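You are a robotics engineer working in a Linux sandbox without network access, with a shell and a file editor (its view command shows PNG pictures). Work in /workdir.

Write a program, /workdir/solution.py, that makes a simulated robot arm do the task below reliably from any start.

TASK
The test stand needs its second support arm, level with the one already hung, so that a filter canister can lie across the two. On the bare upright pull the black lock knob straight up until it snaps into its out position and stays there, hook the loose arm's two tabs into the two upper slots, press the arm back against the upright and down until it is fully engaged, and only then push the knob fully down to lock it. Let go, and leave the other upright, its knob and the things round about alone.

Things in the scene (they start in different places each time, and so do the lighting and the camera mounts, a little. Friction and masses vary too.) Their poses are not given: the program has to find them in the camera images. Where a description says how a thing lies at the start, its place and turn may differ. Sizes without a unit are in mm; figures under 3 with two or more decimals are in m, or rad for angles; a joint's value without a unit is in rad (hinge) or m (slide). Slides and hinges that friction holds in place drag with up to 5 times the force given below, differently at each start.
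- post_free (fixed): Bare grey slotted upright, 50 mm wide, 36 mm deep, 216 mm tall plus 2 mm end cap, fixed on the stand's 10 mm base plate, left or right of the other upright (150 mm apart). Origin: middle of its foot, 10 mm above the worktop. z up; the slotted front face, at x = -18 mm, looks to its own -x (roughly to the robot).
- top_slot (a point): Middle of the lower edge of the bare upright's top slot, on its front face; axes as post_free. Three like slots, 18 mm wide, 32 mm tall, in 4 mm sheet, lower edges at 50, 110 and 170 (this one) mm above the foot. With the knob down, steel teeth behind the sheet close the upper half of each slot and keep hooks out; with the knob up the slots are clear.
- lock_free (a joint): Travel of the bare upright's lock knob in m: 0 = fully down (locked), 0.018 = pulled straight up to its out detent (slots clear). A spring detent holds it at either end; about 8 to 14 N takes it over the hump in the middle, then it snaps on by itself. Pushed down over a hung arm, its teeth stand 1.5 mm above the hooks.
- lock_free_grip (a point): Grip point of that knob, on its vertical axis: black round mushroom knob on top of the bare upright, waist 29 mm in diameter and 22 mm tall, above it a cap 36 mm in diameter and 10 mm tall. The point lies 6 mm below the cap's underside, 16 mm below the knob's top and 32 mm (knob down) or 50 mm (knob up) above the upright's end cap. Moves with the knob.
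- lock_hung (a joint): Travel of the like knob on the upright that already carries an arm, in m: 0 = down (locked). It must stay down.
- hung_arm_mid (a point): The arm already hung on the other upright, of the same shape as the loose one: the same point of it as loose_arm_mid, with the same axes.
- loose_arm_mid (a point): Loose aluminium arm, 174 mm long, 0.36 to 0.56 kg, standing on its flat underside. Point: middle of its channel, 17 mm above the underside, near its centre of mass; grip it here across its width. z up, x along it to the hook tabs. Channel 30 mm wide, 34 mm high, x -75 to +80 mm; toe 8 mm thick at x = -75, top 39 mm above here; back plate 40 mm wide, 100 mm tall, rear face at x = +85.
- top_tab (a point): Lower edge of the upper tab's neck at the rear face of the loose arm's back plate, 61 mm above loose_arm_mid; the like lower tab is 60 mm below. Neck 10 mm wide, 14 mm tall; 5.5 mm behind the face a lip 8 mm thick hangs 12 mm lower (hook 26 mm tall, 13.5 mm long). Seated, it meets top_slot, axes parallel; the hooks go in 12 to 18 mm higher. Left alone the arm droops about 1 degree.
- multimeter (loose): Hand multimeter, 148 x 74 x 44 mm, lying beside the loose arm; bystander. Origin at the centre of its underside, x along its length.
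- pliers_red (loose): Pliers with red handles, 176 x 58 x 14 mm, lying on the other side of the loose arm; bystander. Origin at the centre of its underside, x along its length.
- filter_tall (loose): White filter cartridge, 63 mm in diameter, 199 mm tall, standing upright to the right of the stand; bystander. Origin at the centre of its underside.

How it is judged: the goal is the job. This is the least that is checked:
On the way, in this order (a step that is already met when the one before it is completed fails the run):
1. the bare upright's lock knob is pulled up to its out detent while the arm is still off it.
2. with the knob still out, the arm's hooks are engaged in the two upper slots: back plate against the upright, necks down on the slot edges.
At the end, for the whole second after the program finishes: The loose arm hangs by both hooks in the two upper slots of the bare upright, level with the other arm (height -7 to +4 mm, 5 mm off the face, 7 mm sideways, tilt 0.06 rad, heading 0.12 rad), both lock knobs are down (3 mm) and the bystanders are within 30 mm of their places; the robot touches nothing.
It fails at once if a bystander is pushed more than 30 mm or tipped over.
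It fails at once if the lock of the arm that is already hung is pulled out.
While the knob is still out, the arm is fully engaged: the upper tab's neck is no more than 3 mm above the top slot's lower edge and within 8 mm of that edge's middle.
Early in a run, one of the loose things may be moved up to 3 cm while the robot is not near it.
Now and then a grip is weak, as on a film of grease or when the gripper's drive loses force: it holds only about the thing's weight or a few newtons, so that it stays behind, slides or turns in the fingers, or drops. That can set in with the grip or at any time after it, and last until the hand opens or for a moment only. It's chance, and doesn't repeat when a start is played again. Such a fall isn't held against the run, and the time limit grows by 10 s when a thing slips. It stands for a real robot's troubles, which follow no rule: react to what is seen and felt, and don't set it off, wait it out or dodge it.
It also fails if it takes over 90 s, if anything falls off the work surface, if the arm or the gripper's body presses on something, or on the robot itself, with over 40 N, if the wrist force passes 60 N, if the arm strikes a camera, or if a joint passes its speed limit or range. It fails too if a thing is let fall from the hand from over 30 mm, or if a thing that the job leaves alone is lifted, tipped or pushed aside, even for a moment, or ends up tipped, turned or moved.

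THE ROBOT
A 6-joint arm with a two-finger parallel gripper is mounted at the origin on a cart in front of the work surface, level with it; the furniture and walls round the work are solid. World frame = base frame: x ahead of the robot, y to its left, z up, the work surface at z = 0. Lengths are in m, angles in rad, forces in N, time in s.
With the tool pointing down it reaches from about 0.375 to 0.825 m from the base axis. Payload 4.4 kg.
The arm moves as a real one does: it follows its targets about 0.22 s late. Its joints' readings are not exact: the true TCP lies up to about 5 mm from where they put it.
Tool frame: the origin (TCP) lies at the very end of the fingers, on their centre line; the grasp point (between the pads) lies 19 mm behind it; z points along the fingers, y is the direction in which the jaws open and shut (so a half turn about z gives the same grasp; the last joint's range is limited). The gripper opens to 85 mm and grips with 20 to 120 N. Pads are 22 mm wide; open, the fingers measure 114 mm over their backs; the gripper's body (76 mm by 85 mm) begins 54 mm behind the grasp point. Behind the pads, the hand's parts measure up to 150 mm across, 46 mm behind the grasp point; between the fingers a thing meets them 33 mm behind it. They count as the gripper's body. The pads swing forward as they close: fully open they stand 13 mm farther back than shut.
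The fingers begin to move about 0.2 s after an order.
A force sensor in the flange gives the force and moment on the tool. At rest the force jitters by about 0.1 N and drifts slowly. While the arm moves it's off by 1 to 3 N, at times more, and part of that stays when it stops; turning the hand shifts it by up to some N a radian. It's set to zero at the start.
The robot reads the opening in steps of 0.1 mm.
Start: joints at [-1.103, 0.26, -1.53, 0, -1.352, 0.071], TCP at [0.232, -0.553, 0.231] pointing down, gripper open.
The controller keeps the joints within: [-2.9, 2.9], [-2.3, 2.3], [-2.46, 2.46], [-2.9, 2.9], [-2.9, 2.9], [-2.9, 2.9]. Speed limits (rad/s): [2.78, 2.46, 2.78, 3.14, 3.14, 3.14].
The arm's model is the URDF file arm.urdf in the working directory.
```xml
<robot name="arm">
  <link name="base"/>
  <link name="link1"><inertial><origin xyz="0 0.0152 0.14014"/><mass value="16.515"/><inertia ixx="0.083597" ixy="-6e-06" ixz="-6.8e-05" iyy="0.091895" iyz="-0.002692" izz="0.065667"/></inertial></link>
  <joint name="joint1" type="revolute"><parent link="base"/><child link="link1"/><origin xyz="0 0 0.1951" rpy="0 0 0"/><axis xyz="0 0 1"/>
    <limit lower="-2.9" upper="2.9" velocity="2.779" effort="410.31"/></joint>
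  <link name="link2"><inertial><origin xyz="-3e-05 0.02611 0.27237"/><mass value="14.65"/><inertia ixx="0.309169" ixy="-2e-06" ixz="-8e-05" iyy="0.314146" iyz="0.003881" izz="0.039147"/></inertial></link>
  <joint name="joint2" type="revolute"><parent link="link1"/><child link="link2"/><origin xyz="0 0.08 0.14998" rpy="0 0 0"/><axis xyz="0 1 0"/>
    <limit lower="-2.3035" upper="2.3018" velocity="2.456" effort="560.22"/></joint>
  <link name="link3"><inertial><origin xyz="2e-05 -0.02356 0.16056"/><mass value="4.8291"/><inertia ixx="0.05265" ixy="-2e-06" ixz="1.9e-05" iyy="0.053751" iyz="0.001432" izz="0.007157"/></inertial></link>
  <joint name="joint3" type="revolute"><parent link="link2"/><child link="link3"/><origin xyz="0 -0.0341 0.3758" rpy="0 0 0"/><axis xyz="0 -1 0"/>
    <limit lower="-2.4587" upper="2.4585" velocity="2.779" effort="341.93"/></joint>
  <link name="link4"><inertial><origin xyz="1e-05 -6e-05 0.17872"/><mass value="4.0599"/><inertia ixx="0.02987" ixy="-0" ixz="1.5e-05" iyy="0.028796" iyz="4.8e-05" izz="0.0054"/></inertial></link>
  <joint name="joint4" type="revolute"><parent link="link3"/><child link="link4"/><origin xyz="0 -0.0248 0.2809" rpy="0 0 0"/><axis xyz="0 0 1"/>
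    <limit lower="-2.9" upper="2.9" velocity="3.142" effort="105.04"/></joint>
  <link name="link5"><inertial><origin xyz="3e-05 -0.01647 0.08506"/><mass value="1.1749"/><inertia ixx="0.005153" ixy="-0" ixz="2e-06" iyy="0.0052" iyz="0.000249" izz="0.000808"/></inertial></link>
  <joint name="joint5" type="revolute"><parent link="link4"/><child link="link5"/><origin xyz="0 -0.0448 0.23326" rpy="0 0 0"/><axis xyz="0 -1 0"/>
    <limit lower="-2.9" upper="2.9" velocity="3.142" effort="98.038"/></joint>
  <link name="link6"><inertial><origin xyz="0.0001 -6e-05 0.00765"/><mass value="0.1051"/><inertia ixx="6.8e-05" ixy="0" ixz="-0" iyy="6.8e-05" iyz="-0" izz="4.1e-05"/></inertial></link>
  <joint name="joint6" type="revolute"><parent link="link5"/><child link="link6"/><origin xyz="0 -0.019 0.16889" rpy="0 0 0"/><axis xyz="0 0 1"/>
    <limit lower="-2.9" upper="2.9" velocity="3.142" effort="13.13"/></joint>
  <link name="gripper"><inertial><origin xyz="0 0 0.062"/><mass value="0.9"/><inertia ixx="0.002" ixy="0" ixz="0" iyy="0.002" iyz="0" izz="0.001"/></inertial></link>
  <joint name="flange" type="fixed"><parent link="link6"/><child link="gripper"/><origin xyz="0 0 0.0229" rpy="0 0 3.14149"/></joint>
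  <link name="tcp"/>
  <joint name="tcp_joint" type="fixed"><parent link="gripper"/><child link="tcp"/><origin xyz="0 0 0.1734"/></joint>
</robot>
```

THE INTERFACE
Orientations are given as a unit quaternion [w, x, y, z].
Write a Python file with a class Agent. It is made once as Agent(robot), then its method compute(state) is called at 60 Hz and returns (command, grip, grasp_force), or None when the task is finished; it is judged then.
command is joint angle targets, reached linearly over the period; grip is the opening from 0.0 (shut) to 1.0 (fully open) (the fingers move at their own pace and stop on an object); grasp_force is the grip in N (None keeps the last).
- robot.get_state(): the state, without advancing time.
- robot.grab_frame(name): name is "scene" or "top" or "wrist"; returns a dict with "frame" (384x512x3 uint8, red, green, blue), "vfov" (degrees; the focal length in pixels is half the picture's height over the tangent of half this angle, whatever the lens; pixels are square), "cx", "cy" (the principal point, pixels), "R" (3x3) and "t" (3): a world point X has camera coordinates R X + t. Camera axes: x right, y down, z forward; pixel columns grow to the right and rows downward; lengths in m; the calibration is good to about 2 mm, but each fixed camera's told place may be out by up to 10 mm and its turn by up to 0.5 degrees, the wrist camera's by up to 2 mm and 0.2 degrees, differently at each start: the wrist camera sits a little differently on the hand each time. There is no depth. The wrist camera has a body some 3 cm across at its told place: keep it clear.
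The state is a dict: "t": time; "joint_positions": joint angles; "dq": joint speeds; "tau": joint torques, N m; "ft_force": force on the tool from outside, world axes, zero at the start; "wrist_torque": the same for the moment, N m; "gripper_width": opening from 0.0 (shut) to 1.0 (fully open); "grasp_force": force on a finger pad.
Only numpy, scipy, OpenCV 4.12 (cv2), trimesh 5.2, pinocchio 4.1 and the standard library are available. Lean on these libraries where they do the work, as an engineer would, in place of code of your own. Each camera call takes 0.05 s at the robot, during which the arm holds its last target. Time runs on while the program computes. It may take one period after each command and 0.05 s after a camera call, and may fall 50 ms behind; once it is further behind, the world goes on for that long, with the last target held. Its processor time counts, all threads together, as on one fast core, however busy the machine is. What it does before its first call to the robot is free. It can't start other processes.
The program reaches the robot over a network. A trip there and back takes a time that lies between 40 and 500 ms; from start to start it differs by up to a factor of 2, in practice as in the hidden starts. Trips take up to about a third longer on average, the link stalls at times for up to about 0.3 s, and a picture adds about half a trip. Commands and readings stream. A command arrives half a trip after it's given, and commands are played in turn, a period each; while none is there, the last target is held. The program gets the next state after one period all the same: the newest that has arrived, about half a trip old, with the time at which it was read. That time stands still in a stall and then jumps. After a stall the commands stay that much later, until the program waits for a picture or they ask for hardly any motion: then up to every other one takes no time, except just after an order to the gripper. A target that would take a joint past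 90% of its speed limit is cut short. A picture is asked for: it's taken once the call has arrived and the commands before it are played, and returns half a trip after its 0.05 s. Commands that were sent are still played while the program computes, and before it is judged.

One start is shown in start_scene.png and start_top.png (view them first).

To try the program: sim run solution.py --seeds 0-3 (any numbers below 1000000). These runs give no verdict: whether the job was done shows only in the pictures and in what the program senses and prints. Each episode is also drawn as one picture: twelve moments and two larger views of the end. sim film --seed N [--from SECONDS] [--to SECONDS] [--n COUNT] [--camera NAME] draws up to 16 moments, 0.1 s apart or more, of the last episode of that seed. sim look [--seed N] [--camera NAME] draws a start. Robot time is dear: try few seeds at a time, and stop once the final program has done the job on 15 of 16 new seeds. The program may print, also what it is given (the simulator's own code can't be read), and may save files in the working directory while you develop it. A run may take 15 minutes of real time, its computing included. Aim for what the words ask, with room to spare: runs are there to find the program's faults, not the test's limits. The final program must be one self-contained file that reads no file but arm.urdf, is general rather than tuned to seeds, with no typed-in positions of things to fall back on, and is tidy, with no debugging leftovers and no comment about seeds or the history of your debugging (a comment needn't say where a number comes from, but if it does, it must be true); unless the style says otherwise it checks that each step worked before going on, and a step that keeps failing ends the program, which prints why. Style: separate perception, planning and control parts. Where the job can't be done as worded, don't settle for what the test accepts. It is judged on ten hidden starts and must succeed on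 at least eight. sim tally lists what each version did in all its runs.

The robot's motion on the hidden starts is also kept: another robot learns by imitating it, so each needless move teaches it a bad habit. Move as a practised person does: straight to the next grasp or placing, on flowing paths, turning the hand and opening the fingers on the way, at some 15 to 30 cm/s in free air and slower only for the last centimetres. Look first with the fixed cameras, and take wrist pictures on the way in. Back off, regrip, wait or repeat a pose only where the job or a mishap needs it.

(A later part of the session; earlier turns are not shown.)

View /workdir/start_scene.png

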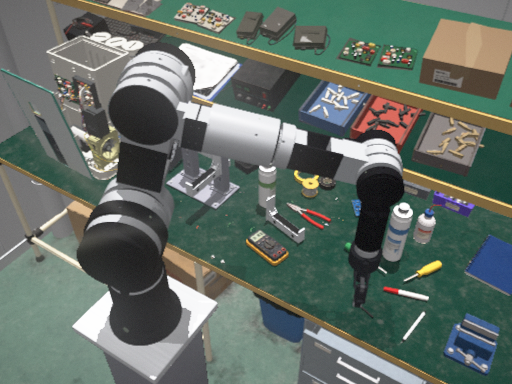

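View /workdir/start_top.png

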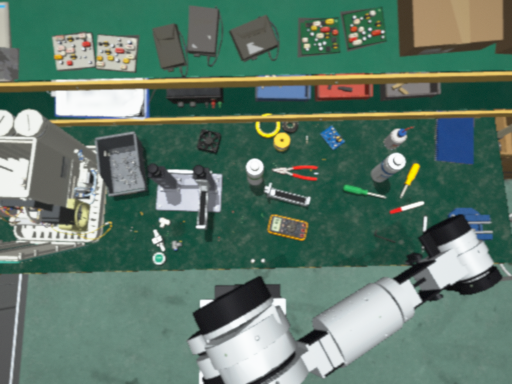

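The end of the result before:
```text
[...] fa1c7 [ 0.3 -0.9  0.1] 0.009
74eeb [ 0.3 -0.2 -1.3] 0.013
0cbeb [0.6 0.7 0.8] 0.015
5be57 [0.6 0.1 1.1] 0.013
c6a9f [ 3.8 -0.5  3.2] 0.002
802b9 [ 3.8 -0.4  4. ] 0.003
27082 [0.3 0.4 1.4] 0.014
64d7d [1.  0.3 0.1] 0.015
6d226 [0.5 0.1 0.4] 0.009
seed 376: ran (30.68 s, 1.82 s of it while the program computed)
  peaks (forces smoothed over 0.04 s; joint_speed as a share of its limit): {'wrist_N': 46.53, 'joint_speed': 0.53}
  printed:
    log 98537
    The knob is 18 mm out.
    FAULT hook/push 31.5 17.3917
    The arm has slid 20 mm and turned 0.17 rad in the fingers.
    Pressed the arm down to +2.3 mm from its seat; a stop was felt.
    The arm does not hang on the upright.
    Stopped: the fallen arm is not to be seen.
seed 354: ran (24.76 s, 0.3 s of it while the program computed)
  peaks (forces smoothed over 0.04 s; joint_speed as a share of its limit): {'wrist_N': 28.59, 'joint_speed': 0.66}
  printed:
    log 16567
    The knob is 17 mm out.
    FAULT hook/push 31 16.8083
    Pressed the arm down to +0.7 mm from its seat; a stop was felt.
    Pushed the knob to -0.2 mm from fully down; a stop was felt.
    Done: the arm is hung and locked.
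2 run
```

```bash
cd /workdir && wc -l solution.py && grep -n "def \|^class " solution.py && cat dev/faults.json
```

```bash
cd /workdir && sed -n '/^class Job/,$p' solution.py | head -700; sed -n '780,1200p' solution.py | head -5
```

```text
1225 solution.py
22:class Failure(Exception):
26:def placed(x=0.0, y=0.0, z=0.0, yaw=0.0, pitch=0.0, roll=0.0):
30:def apply(pose, points):
34:def heading(pose):
38:def wrap(angle):
59:def box(x, y, z):
63:def drum(y, radius, z):
68:def seat(side):
73:def arm_solids():
88:def post_solids(side):
96:def stand_solids(bare_side):
103:def knob_cap_solids():
108:def pad_solids():
113:def filter_solids():
125:class Model:
128:    def __init__(self, solids, spacing, cutoff=np.inf):
150:    def cast(self, eye, rays):
161:    def outline(self, view, pose):
190:class View:
193:    def __init__(self, shot, hidden=()):
205:    def project(self, local):
208:    def on_plane(self, pixel, z):
214:    def sees(self, pixels):
219:    def gradients(self, blur):
225:    def edge_offsets(self, outline, reach, any_background):
242:def twists(**axes):
250:def scan(model, view, guess, shifts, blur):
264:def refine(model, view, guess, spread, reaches, any_background=False):
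286:def grey_blobs(view, grey, thickness, areas, z):
307:def hand_mask(opening):
315:class Perception:
324:    def __init__(self):
335:    def calibrate_wrist(self, shot, hand):
343:    def wrist_view(self, shot, opening):
350:    def find_things(self, view):
357:    def find_stand(self, view, grey):
372:    def find_arm(self, view, grey):
386:    def filter_near(self, view, point):
390:    def find_filters(self, view):
400:    def follow_loose_things(self, view):
413:    def track_stand(self, view):
417:    def refit_stand(self, view, guess):
424:    def knob_travel(self, view):
433:    def track_arm(self, view):
445:    def find_fallen_arm(self, view, near):
459:    def arm_near(self, view, expected):
488:def hand_rotations(poses):
494:def hand_frame(pose):
498:def hand_pose(frame, pivot=np.zeros(3)):
507:def hand_at(point, yaw, tilt):
511:def in_jaw_plane(motion):
516:def along(frame, x=0.0, y=0.0, z=0.0):
521:class Kinematics:
522:    def __init__(self):
527:    def gravity(self, joints):
530:    def forward(self, joints):
534:    def inverse(self, pose, joints, iterations=3):
544:    def reaches(self, pose, margin=0.03):
551:class Planner:
560:    def __init__(self, kinematics, world):
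563:    def knob_point(self, height):
566:    def knob_grasp(self):
569:    def knob_press(self, hand):
580:    def holds():
587:    def carrying(self, arm_pose, hold):
591:    def seated(self):
598:    def hooking(self, hold, gap=0.0, lift=HOOK_LIFT):
601:    def can_hook(self, hold, margin=0.03):
606:    def grasping(self, hold):
615:    def choose_hold(self, hand, planned=None):
631:    def lookouts(self, lost_at):
637:    def clearance(self, poses, hold, arm_pose):
658:    def transfer(self, start, goal, arrive=np.zeros(5), hold=None, arm_pose=None, rise=0.03):
698:class Dropped(Exception):
702:class BadHold(Exception):
706:class Controller:
711:    def __init__(self, robot, kinematics):
723:    def sense(self, state):
727:    def frame(self):
730:    def hand(self):
733:    def width(self):
736:    def grip_is_weak(self):
739:    def goal(self):
742:    def picture(self, name):
747:    def halt(self, pose):
751:    def add(self, poses, speed):
763:    def steer(self, goal):
770:    def tick(self):
780:    def until(self, condition, timeout=np.inf):
792:    def abandon(self):
796:    def play(self):
799:    def approach(self, distance):
804:    def settle(self):
809:    def force(self):
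812:    def push(self, direction, end, speed, limit, zero, lean=None):
839:    def take_up_friction(self, direction):
846:    def stop(self, direction):
850:    def target(self):
853:    def shift(self, change):
857:    def command(self):
860:    def grip(self, force, size):
865:        def stopped():
875:    def release(self, opening):
885:class Job:
889:    def __init__(self, robot):
896:    def run(self):
903:    def look(self):
906:    def survey(self):
913:    def pull_knob(self):
956:    def hang_arm(self):
973:    def bring_arm(self):
986:    def pick(self):
1024:    def swing_arm(self, hold, swing):
1039:    def check_hold(self, most_slide=10 * MM, most_turn=0.08):
1053:    def aim(self):
1059:    def carry(self):
1070:    def hook(self):
1075:        def gap():
1097:    def hooks_height(self):
1102:    def press_down(self, zero, steady):
1118:    def unhook(self, zero):
1126:    def arm_hangs(self, height_tolerance):
1137:    def let_go(self):
1155:    def set_down(self):
1173:    def find_arm_again(self, lost_at):
1193:    def press_knob(self):
1214:class Agent:
1215:    def __init__(self, robot):
1219:    def compute(self, state):
{"98537":[["hook/push",0.9,0.06,31.5]],"16567":[["hook/push",0.9,0.03,31]]}
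```

```text
class Job:
    KNOB_OPENING = 54 * MM
    ARM_OPENING = 49 * MM

    def __init__(self, robot):
        kinematics = Kinematics()
        self.world = Perception()
        self.plan = Planner(kinematics, self.world)
        self.control = Controller(robot, kinematics)
        self.hold = self.hold_as_picked = self.seen_as_picked = self.first_place = None

    def run(self):
        self.survey()
        yield from self.pull_knob()
        yield from self.hang_arm()
        yield from self.press_knob()
        print("Done: the arm is hung and locked.")

    def look(self):
        return self.world.wrist_view(self.control.picture("wrist"), self.control.width())

    def survey(self):
        self.world.calibrate_wrist(self.control.picture("wrist"), self.control.frame())
        for _ in range(3):
            if self.world.find_things(View(self.control.picture("top"))):
                return
        raise Failure("the top camera does not show the stand and the loose arm")

    def pull_knob(self):
        """Grip the knob by its cap and draw it up to its stop; friction can keep it from snapping there."""
        control, plan, world = self.control, self.plan, self.world
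        above = 38 * MM * UP
        arrival = along(world.stand, -0.12, 0, 0.04)
        control.add(plan.transfer(control.goal(), plan.knob_grasp() + above, arrival), FREE_SPEED)
        for distance in (0.05, 0.01, 0.003):
            yield from control.approach(distance)
            if world.track_stand(self.look()[0]):
                break
        else:
            raise Failure("the wrist camera does not show the stand")
        grasp = plan.knob_grasp()
        control.steer(grasp + above)
        control.opening = self.KNOB_OPENING
        travel = 0.0
        for force in (22, 22, 30, 40):
            control.add(grasp + (travel - 3 * MM) * UP, 0.1)
            yield from control.approach(7 * MM)
            # Turning the joints upwards before the fingers touch spares the pull their dead travel.
            control.add(grasp + (travel + 2 * MM) * UP, 0.025)
            yield from control.play()
            zero = control.force()
            yield from control.grip(force, 36 * MM)
            out = control.hand() + (KNOB_TRAVEL - travel) * UP
            control.add(control.goal() + max(0, (out - control.goal())[2] - MM) * UP, 0.035)
            if not (yield from control.push(UP, out - 7 * MM * UP, 0.008, 30, zero)):
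                yield from control.push(UP, out - 0.5 * MM * UP, 0.006, 14, zero)
            control.stop(UP)
            came_along = control.width() > 33 * MM
            yield from control.release(self.KNOB_OPENING)
            view, _ = self.look()
            world.refit_stand(view, world.stand)
            grasp, travel = plan.knob_grasp(), world.knob_travel(view)
            if travel is None:
                print("The knob does not show against its background; going by the fingers.")
                travel = KNOB_TRAVEL if came_along else 0.0
            print(f"The knob is {travel / MM:.0f} mm out.")
            if travel > KNOB_TRAVEL - 3 * MM:
                return
            travel = max(travel, 0.0)
        raise Failure("the lock knob does not come up")

    def hang_arm(self):
        control = self.control
        self.world.follow_loose_things(View(control.picture("top")))
        control.add(control.goal() + 30 * MM * UP, 0.15)
        for _ in range(5):
            try:
                if not (yield from self.bring_arm()):
                    continue
            except Dropped as mishap:
                print(f"Lost the arm: {mishap}.")
                control.abandon()
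            lost_at = control.hand()
            if (yield from self.let_go()):
                return
            yield from self.find_arm_again(lost_at)
        raise Failure("the arm could not be hung in five tries")

    def bring_arm(self):
        """Take the arm to the upright and engage it (True), or end with it standing on the worktop again (False)."""
        yield from self.pick()
        try:
            yield from self.carry()
            yield from self.hook()
        except BadHold as mishap:
            print(f"Setting the arm down to grip it again: {mishap}.")
            self.control.abandon()
            yield from self.set_down()
            return False
        return True

    def pick(self):
        """Grip the standing arm, looking at it on the way in."""
        control, plan, world = self.control, self.plan, self.world
        above = 50 * MM * UP
        hold = plan.choose_hold(control.goal())
        for distance in (0.11, 0.04, 0.01, 0.01):
            hover = plan.grasping(hold)[0] + above
            if np.abs(hover - control.goal()).max() > MM:
                control.add(plan.transfer(control.goal(), hover, 0.08 * UP, arm_pose=world.arm), FREE_SPEED)
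            yield from control.approach(distance)
            if world.track_arm(self.look()[0]):
                hold = plan.choose_hold(hover, hold)
                grasp, swing = plan.grasping(hold)
                if abs(grasp[3] - hover[3]) < 0.3:
                    break
        else:
            raise Failure("the wrist camera does not show the loose arm")
        control.opening = self.ARM_OPENING + 30 * MM * abs(swing)
        control.steer(grasp + above)
        if swing:
            yield from self.swing_arm(hold, swing)
        control.add(plan.carrying(world.arm, hold), 0.12)
        yield from control.approach((3 if swing else 8) * MM)
        width = yield from control.grip(75, ARM_WIDTH)
        view, hand = self.look()
        seen = world.arm_near(view, hand * hold)
        if seen is None or not -4 * MM < width - ARM_WIDTH < 0.5 * MM or control.grip_is_weak():
            raise Dropped("the fingers have no firm hold on it")
        if world.arm_has_fallen:
            world.arm = seen  # it need not lie level
        else:
            world.worktop = world.arm.translation[2] - ARM_MID_HEIGHT
        if self.first_place is None:
            self.first_place = world.arm
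        self.hold = self.hold_as_picked = hold * in_jaw_plane(hold.actInv(hand.actInv(world.arm)))
        self.seen_as_picked = hand.actInv(seen)
        control.holding = True

    def swing_arm(self, hold, swing):
        """Turn the standing arm with the half-open fingers until the last joint can line the hand up with it."""
        control, plan, world = self.control, self.plan, self.world
        slack, raised = abs(swing) + 0.06, 5 * MM * UP
        control.add(plan.carrying(world.arm * placed(yaw=swing), hold) + raised, 0.12)
        yield from control.approach(8 * MM)
        control.opening = (ARM_WIDTH + PAD_WIDTH * np.sin(slack)) / np.cos(slack)
        world.arm = world.arm * placed(yaw=swing + 0.08 * np.sign(swing))
        control.add(plan.carrying(world.arm * placed(yaw=slack * np.sign(swing)), hold) + raised, 0.1)
        yield from control.settle()
        control.add(plan.carrying(world.arm, hold) + raised, 0.1)
        yield from control.settle()
        if not world.track_arm(self.look()[0]) or not plan.kinematics.reaches(plan.carrying(world.arm, hold)):
            raise Dropped("it has not swung round between the fingers")

    def check_hold(self, most_slide=10 * MM, most_turn=0.08):
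        """Look at the held arm and allow for any slip; return whether that slip is small enough to go on."""
        self.control.grip_faltered = False
        view, hand = self.look()
        seen = self.world.arm_near(view, hand * self.seen_as_picked * self.hold_as_picked.actInv(self.hold))
        if seen is None:
            return False
        slip = in_jaw_plane(self.seen_as_picked.actInv(hand.actInv(seen)))
        slide, turn = np.linalg.norm(slip.translation), np.linalg.norm(pin.log3(slip.rotation))
        if slide > 1.8 * MM or turn > 0.022:
            print(f"The arm has slid {slide / MM:.0f} mm and turned {turn:.2f} rad in the fingers.")
            self.hold = self.hold_as_picked * slip
        return slide < most_slide and turn < most_turn

    def aim(self):
        """Check the hold and bend the queued motion to end in line with the slots."""
        if not (self.check_hold() and self.plan.can_hook(self.hold)):
            raise BadHold("it cannot be hooked in as it lies in the fingers")
        self.control.steer(self.plan.hooking(self.hold, self.plan.STANDOFF))

    def carry(self):
        control, plan = self.control, self.plan
        start, standoff = control.goal(), plan.hooking(self.hold, plan.STANDOFF)
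        control.add(start + 45 * MM * UP, 0.15)
        control.add(plan.transfer(control.goal(), standoff, along(self.world.stand, -0.045), self.hold), FREE_SPEED)
        yield from control.until(lambda: control.hand()[2] > start[2] + 15 * MM, 1)
        if not self.check_hold(3 * MM) or control.grip_is_weak():
            raise BadHold("the grip does not bear its weight")
        yield from control.approach(0.05)
        self.aim()

    def hook(self):
        """Put the hooks through the slots and press the arm back and down; try a little aside if they are blocked."""
        control, plan, world = self.control, self.plan, self.world
        inward = along(world.stand, 1)

        def gap():
            return (plan.hooking(self.hold) - control.hand()) @ inward

        for y, z in ((0, 0), (0, -4.5), (0, 4.5), (5, 0), (-5, 0)):
            entry = plan.hooking(self.hold) + along(world.stand, 0, y * MM, z * MM)
            control.add(entry - (HOOK_LENGTH + 8 * MM) * inward, 0.05)
            control.add(entry - (HOOK_LENGTH - 4 * MM) * inward, 0.013)
            control.add(entry - 3 * MM * inward, 0.018)
            yield from control.until(lambda: gap() < HOOK_LENGTH + 6 * MM, 1)
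            zero = control.force()
            yield from control.push(inward, entry + 10 * MM * inward, 0.008, 6, zero)
            steady = self.check_hold(2 * MM, 0.025)
            if gap() < 0.6 * HOOK_LENGTH:
                if (yield from self.press_down(zero, steady)) or not (yield from self.unhook(zero)):
                    return
            print("The hooks did not engage; backing off.")
            control.shift(-2 * MM * inward)
            control.add(plan.hooking(self.hold, plan.STANDOFF), 0.08)
            yield from control.approach(10 * MM)
            self.aim()
        raise BadHold("its hooks do not go into the slots")

    def hooks_height(self):
        """How far the held arm's hooks are above their seat."""
        hooks = self.plan.HOOKS
        return (apply(self.control.frame() * self.hold, hooks) - apply(self.plan.seated(), hooks))[2]

    def press_down(self, zero, steady):
        """With the back plate on the upright, press the necks onto the slots' edges; return whether they got there.
        Unless the arm has stayed steady in the fingers, the whole way is gone slowly."""
        control = self.control
        inward = along(self.world.stand, 1)
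        seated = control.hand() - self.hooks_height() * UP
        control.shift(0.5 * MM * inward)
        control.take_up_friction(-UP)
        if steady:
            control.add(control.goal() + ((seated - control.goal())[2] + 1.5 * MM) * UP, 0.02)
        felt = yield from control.push(-UP, seated - 7 * MM * UP, 0.005, 11, zero, inward)
        control.shift(2 * MM * UP)
        height = self.hooks_height()
        print(f"Pressed the arm down to {height / MM:+.1f} mm from its seat; {'a' if felt else 'no'} stop was felt.")
        return (felt and abs(height) < 3 * MM) or self.arm_hangs(5 * MM)

    def unhook(self, zero):
        """Draw the hooks up and out of the slots; False if they hold on, which means that they are engaged."""
        control, outward = self.control, along(self.world.stand, -1)
        control.wanted_lead = np.zeros(6)
        control.shift(1.5 * MM * outward)
        yield from control.push(UP, control.hand() + (HOOK_LIFT - MM - self.hooks_height()) * UP, 0.008, 15, zero)
        return not (yield from control.push(outward, control.hand() + 6 * MM * outward, 0.008, 15, zero))

    def arm_hangs(self, height_tolerance):
        """Whether the wrist camera shows the arm level, with its hooks in their place on the upright."""
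        drooping = self.plan.seated() * placed(z=-1.5 * MM, pitch=-0.017)
        seen = self.world.arm_near(self.look()[0], drooping)
        if seen is None:
            return False
        error = drooping.actInv(seen)
        offset = apply(error, self.plan.HOOKS) - self.plan.HOOKS
        return (np.all(np.abs(offset) < (9 * MM, 6 * MM, height_tolerance))
                and np.linalg.norm(pin.log3(error.rotation)) < 0.06)

    def let_go(self):
        """Open the hand and raise it, bound for the knob if at the stand; return whether the arm hangs there."""
        control, plan = self.control, self.plan
        yield from control.release(self.KNOB_OPENING)
        start, seated = control.goal(), plan.seated()
        control.add(start + 40 * MM * UP, 0.15)
        if np.linalg.norm(start[:3] - seated.translation) > 0.07:
            return False
        over_knob = plan.knob_press(start) + (KNOB_TRAVEL + 15 * MM) * UP
        control.add(plan.transfer(control.goal(), over_knob, 0.03 * UP, arm_pose=seated), FREE_SPEED)
        for rise in (0.02, 0.07):
            yield from control.until(lambda: control.hand()[2] > start[2] + rise, 1)
            if self.arm_hangs(9 * MM):
                return True
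        print("The arm does not hang on the upright.")
        control.abandon()
        return False

    def set_down(self):
        """Stand the arm, which may have sunk in the fingers, where it first stood; open the hand and raise it."""
        control, plan, world = self.control, self.plan, self.world
        place = self.first_place
        low = plan.carrying(place, self.hold_as_picked) + 2 * MM * UP
        if np.linalg.norm((low - control.goal())[:2]) < 0.05:
            control.add(low + max((control.goal() - low)[2], 0.05) * UP, 0.1)
        else:
            control.add(plan.transfer(control.goal(), low + 70 * MM * UP, 0.06 * UP, self.hold), FREE_SPEED)
        control.add(low + 20 * MM * UP, 0.06)
        yield from control.play()
        yield from control.push(-UP, low, 0.006, 15, control.force())
        control.stop(UP)
        world.arm, world.arm_has_fallen = place, False
        yield from control.release(self.KNOB_OPENING)
        control.add(control.goal() + 40 * MM * UP, 0.15)
        yield from self.find_arm_again(low)

    def find_arm_again(self, lost_at):
        """Rise above the place where the arm left the hand and look for it."""
        control, plan, world = self.control, self.plan, self.world
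        if np.linalg.norm(control.goal()[:2] - world.arm.translation[:2]) < 0.08:
            control.add(control.goal() + max(0, 0.12 - control.goal()[2]) * UP, 0.2)
            yield from control.approach(15 * MM)
            if world.track_arm(self.look()[0]):
                return
        world.arm_has_fallen = True
        for lookout in plan.lookouts(lost_at):
            control.add(plan.transfer(control.goal(), lookout), FREE_SPEED)
            yield from control.approach(10 * MM)
            found = world.find_fallen_arm(self.look()[0], lookout[:3])
            if found is not None:
                if found.rotation[2, 2] < 0.9:
                    raise Failure("the arm has fallen on its side, and the hand cannot stand it up")
                world.arm = found
                return
        raise Failure("the fallen arm is not to be seen")

    def press_knob(self):
        """Push the knob down with the shut fingertips; the hand is already on its way to it."""
        control = self.control
        press = self.plan.knob_press(control.goal())
        control.opening = 0.0
        for _ in range(2):
            control.add(press + (KNOB_TRAVEL + 3 * MM) * UP, 0.08)
            control.add(press + 4 * MM * UP, 0.035)
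            yield from control.approach(KNOB_TRAVEL + 6 * MM)
            zero = control.force()
            felt = ((yield from control.push(-UP, press + 7 * MM * UP, 0.006, 26, zero))
                    or (yield from control.push(-UP, press - 8 * MM * UP, 0.006, 7, zero)))
            height = (control.hand() - press)[2]
            print(f"Pushed the knob to {height / MM:+.1f} mm from fully down; {'a' if felt else 'no'} stop was felt.")
            control.add(control.goal() + 50 * MM * UP, 0.15)
            yield from control.approach(10 * MM)
            if felt and height < 4 * MM:
                return
        raise Failure("the lock knob does not go fully down")


class Agent:
    def __init__(self, robot):
        self.job = Job(robot)
        self.commands = self.job.run()

    def compute(self, state):
        self.job.control.sense(state)
        try:
            return next(self.commands, None)
        except Failure as failure:
            print(f"Stopped: {failure}.")
            return None
    def until(self, condition, timeout=np.inf):
        """Go on until the condition holds (True) or the queue has been empty for `timeout` (False)."""
        idle = 0
        while not condition():
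            if idle > timeout:
```

```bash
cd /workdir && python - <<'E'
s=open('solution.py').read()
old='''        return (felt and abs(height) < 3 * MM) or self.arm_hangs(5 * MM)
'''
new='''        askew = np.linalg.norm(pin.log3(self.plan.seated().actInv(control.frame() * self.hold).rotation))
        return (felt and abs(height) < 3 * MM and askew < 0.06) or self.arm_hangs(5 * MM)
'''
assert s.count(old)==1
open('solution.py','w').write(s.replace(old,new))
E
sed -n 551,700p solution.py; cat dev/fault.py; sim run dev/fault.py --seeds 376
```

```text
class Planner:
    """Chooses hand poses and the curves between them."""

    HOOKS = np.array([0.09, 0, 0.032])
    STANDOFF = 33 * MM
    CLIMBS = (0, 0.05, 0.11, 0.18, 0.28)
    DESCENTS = (0, 0.04, 0.09, 0.16, 0.25)
    SWERVES = (0, 0.06, 0.12, -0.06)

    def __init__(self, kinematics, world):
        self.kinematics, self.world = kinematics, world

    def knob_point(self, height):
        return apply(self.world.stand, np.array([0, self.world.side * POST_OFFSET, height]))

    def knob_grasp(self):
        return hand_at(self.knob_point(KNOB_TOP - MM), heading(self.world.stand), KNOB_TILT)

    def knob_press(self, hand):
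        """Shut fingertips on the lowered knob, the hand turned no more than its last joint needs."""
        top = self.knob_point(KNOB_TOP)
        bearing = np.arctan2(top[1], top[0]) + 0.09
        pose = np.array([*top, np.clip(hand[3], bearing - 2.7, bearing + 2.7), max(hand[4], 0)])
        rotation = hand_rotations(pose)
        pose[:3] -= rotation[:, 2] * TIP
        pose[2] += (2 + 4 * np.sin(pose[4])) * MM
        return pose

    @staticmethod
    def holds():
        """The arm's poses in the hand, each with its cost. With the camera over the hooks the hand leans back to clear
        the upright; where the elbow cannot fold enough for that, it leans less and grips nearer the toe."""
        return [(hand_frame(np.array([x * MM, 0, z * MM, yaw, tilt])).inverse(), cost)
                for x, z, yaw, tilt, cost in ((7, 9, 0, 0.27, 0), (3, 6, np.pi, 0, 0),
                                              (-5, 8.5, 0, 0.18, 4), (-17, 8, 0, 0.09, 6))]

    def carrying(self, arm_pose, hold):
        """The hand pose that puts the held arm's hooks where they are in `arm_pose`."""
        return hand_pose(arm_pose * hold.inverse(), apply(hold, self.HOOKS))

    def seated(self):
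        """Where the arm is to hang; its height counts from the worktop as seen at the pick, so errors cancel."""
        pose = self.world.stand * seat(self.world.side)
        if self.world.worktop is not None:
            pose.translation[2] = self.world.worktop + seat(self.world.side).translation[2]
        return pose

    def hooking(self, hold, gap=0.0, lift=HOOK_LIFT):
        return self.carrying(self.seated() * placed(-gap, 0, lift), hold)

    def can_hook(self, hold, margin=0.03):
        poses = np.array([self.hooking(hold, lift=0), self.hooking(hold), self.hooking(hold, self.STANDOFF)])
        return (all(self.kinematics.reaches(pose, margin) for pose in poses)
                and self.clearance(poses, None, None).min() > 5 * MM)

    def grasping(self, hold):
        """The hand pose for picking the arm with a hold, and the angle by which the arm must first be swung
        round because the last joint cannot turn far enough; None if the hand cannot get there."""
        for swing in sorted(0.03 * np.arange(-14, 15), key=abs):
            pose = self.carrying(self.world.arm * placed(yaw=swing), hold)
            if self.kinematics.reaches(pose, 0.04):
                return pose, swing
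        return None

    def choose_hold(self, hand, planned=None):
        """Of the holds that serve for both picking and hooking, the planned one, else the one with the least turning
        and the most room."""
        costs = []
        for hold, cost in self.holds():
            grasp = self.grasping(hold)
            if grasp is not None and self.can_hook(hold, 0.04):
                pose, swing = grasp
                turning = abs(pose[3] - hand[3]) + abs(self.hooking(hold)[3] - pose[3])
                crowding = max(0, 0.02 - self.clearance(np.array([pose]), None, None)[0])
                keeps_plan = planned is not None and hold.isApprox(planned)
                costs.append((cost + turning + 10 * abs(swing) + 300 * crowding - 3 * keeps_plan, hold))
        if not costs:
            raise Failure("the loose arm lies where the hand cannot take it")
        return min(costs, key=lambda pair: pair[0])[1]

    def lookouts(self, lost_at):
        """High poses from which to search for a fallen arm: above the place where it was lost, then to either side."""
        bearing, radius = np.arctan2(lost_at[1], lost_at[0]), np.clip(np.hypot(*lost_at[:2]), 0.42, 0.5)
        return [hand_at((radius * np.cos(b), radius * np.sin(b), 0.33), b, 0.2)
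                for b in (bearing, bearing - 0.4, bearing + 0.4)]

    def clearance(self, poses, hold, arm_pose):
        """For each pose, the least distance from the hand and its load to the things round about."""
        spheres = HAND_SPHERES
        if hold is not None:
            spheres = np.vstack([spheres, np.c_[apply(hold, ARM_SPHERES[:, :3]), ARM_SPHERES[:, 3]]])
        points = poses[:, None, :3] + np.einsum("pij,sj->psi", hand_rotations(poses), spheres[:, :3])
        stand = self.world.stand
        blocks = [(stand * placed(y=side * POST_OFFSET), (-20, -27, 0), (20, 27, 294)) for side in (1, -1)]
        for frame in (stand * seat(-self.world.side), arm_pose):
            if frame is not None:
                blocks += [(frame, (-75, -15, -17), (-68, 15, 41)), (frame, (-75, -15, -17), (80, 15, 18)),
                           (frame, (70, -20, -17), (98, 20, 83))]
        gaps = []
        for frame, low, high in blocks:
            local = apply(frame.inverse(), points)
            gaps.append(np.linalg.norm(local - np.clip(local, np.multiply(low, MM), np.multiply(high, MM)), axis=2))
        for centre in self.world.filters:
            radial = np.linalg.norm(points[..., :2] - centre, axis=2)
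            gaps.append(np.hypot(np.maximum(radial - 0.04, 0), np.maximum(points[..., 2] - 0.2, 0)))
        return (np.min(gaps, 0) - spheres[:, 3]).min(1)

    def transfer(self, start, goal, arrive=np.zeros(5), hold=None, arm_pose=None, rise=0.03):
        """The shortest clear cubic curve that leaves `start` upwards and comes to `goal` from the side `arrive`."""
        s = np.linspace(0, 1, 33)[:, None]
        bernstein = np.hstack([(1 - s) ** 3, 3 * s * (1 - s) ** 2, 3 * s ** 2 * (1 - s), s ** 3])
        middle = (start + goal)[:2]
        to_base = np.append(-middle / np.linalg.norm(middle), (0, 0, 0))
        curves = []
        for first, last, swerve in itertools.product(self.CLIMBS, self.DESCENTS, self.SWERVES):
            handles = [start + (rise + first) * UP + swerve * to_base, goal + arrive + last * UP + swerve / 2 * to_base]
            curve = bernstein @ np.array([start, *handles, goal])
            run = np.r_[0, np.cumsum(np.linalg.norm(np.diff(curve[:, :3], axis=0), axis=1))]
            curve[:, 3:] = start[3:] + np.clip(run / (0.9 * run[-1]), 0, 1)[:, None] * (goal - start)[3:]
            curves.append((run, curve))
        curves.sort(key=lambda pair: pair[0][-1])
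        best, least_lack = None, np.inf
        for run, curve in curves:
            gaps = self.clearance(curve, hold, arm_pose)
            near_ends = np.minimum(gaps[0] + 0.1 * run, gaps[-1] + 0.1 * (run[-1] - run))
            wanted = np.minimum(0.025, near_ends - 0.005)
            lack = (wanted - gaps).max()
            if lack < least_lack - 0.002 and all(self.kinematics.reaches(pose, 0.02) for pose in curve[3:-1:4]):
                best, least_lack = curve, lack
            if least_lack <= 0.002:
                break
        if least_lack > 0.02:
            raise Failure("found no clear path for the hand")
        return best


# ---------------------------------------------------------------------------------------------
# Control. Methods that take time are generators of commands, one per period.
# ---------------------------------------------------------------------------------------------

FREE_SPEED = 0.27
TURN_RATE = 1.5  # of the hand against the arm's own swing, rad/s
LIGHT_PRESSURE = 9.0
JOINT_FRICTION = np.array([20, 30, 28, 6.3, 6.6, 0.7])  # N m
STICK_ANGLE = 0.004  # the lead of a joint's target that makes up its friction, rad


class Dropped(Exception):
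    """The fingers do not hold the arm, though it is not yet hung."""

"""Development harness: like rec.py, with faults injected through the gripper command."""
import json
exec(open('/workdir/dev/rec.py').read().replace("print('log',tag)","print('log',tag);s.tag=tag"))
Base=Agent
class Agent(Base):
    t0=None;done=False
    def phase(s):
        g=s.a.commands;names=[]
        while g is not None and getattr(g,'gi_code',None): names.append(g.gi_code.co_name);g=g.gi_yieldfrom
        return '/'.join(names)
    def compute(s,st):
        c=Base.compute(s,st)
        if c is None: return c
        if not hasattr(s,'faults'): s.faults=json.load(open('/workdir/dev/faults.json')).get(s.tap.tag,[]);s.start={}
        ph=s.phase()
        for k,(where,delay,dur,what) in enumerate(s.faults):
            if k not in s.start and where in ph: s.start[k]=st['t'];print('FAULT',where,what,st['t']+delay)
            if k in s.start and s.start[k]+delay<=st['t']<s.start[k]+delay+dur:
                j=s.a.job
                if what=='turn':
                    s.faults[k][2]=0;old=j.plan.choose_hold
                    def choose(*a):
                        h,t=old(*a)
                        return (h,j.world.arm*S.placed(yaw=0.3)) if j.first_place is None else (h,t)
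                    j.plan.choose_hold=choose
                elif what=='bad':
                    s.faults[k][2]=0
                    def once(): del j.check_hold;return False
                    j.check_hold=once
                elif isinstance(what,list):
                    if dur: j=s.a.job;j.world.worktop+=what[0]/1000;s.faults[k][2]=0
                else: c=(c[0],max(c[1],what/85),c[2])
        return c
seed 376: ran (47.01 s, 0.32 s of it while the program computed)
  peaks (forces smoothed over 0.04 s; joint_speed as a share of its limit): {'wrist_N': 48.66, 'joint_speed': 0.39}
  printed:
    log 98537
    The knob is 18 mm out.
    FAULT hook/push 31.5 17.3833
    The arm has slid 19 mm and turned 0.17 rad in the fingers.
    Pressed the arm down to +2.6 mm from its seat; a stop was felt.
    The hooks did not engage; backing off.
    The arm has slid 19 mm and turned 0.17 rad in the fingers.
    Setting the arm down to grip it again: it cannot be hooked in as it lies in the fingers.
    Pressed the arm down to -0.2 mm from its seat; a stop was felt.
    Pushed the knob to -0.4 mm from fully down; a stop was felt.
    Done: the arm is hung and locked.
seed 376 drawn, picture: /workdir/pics/film_216_376.png
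1 run
```

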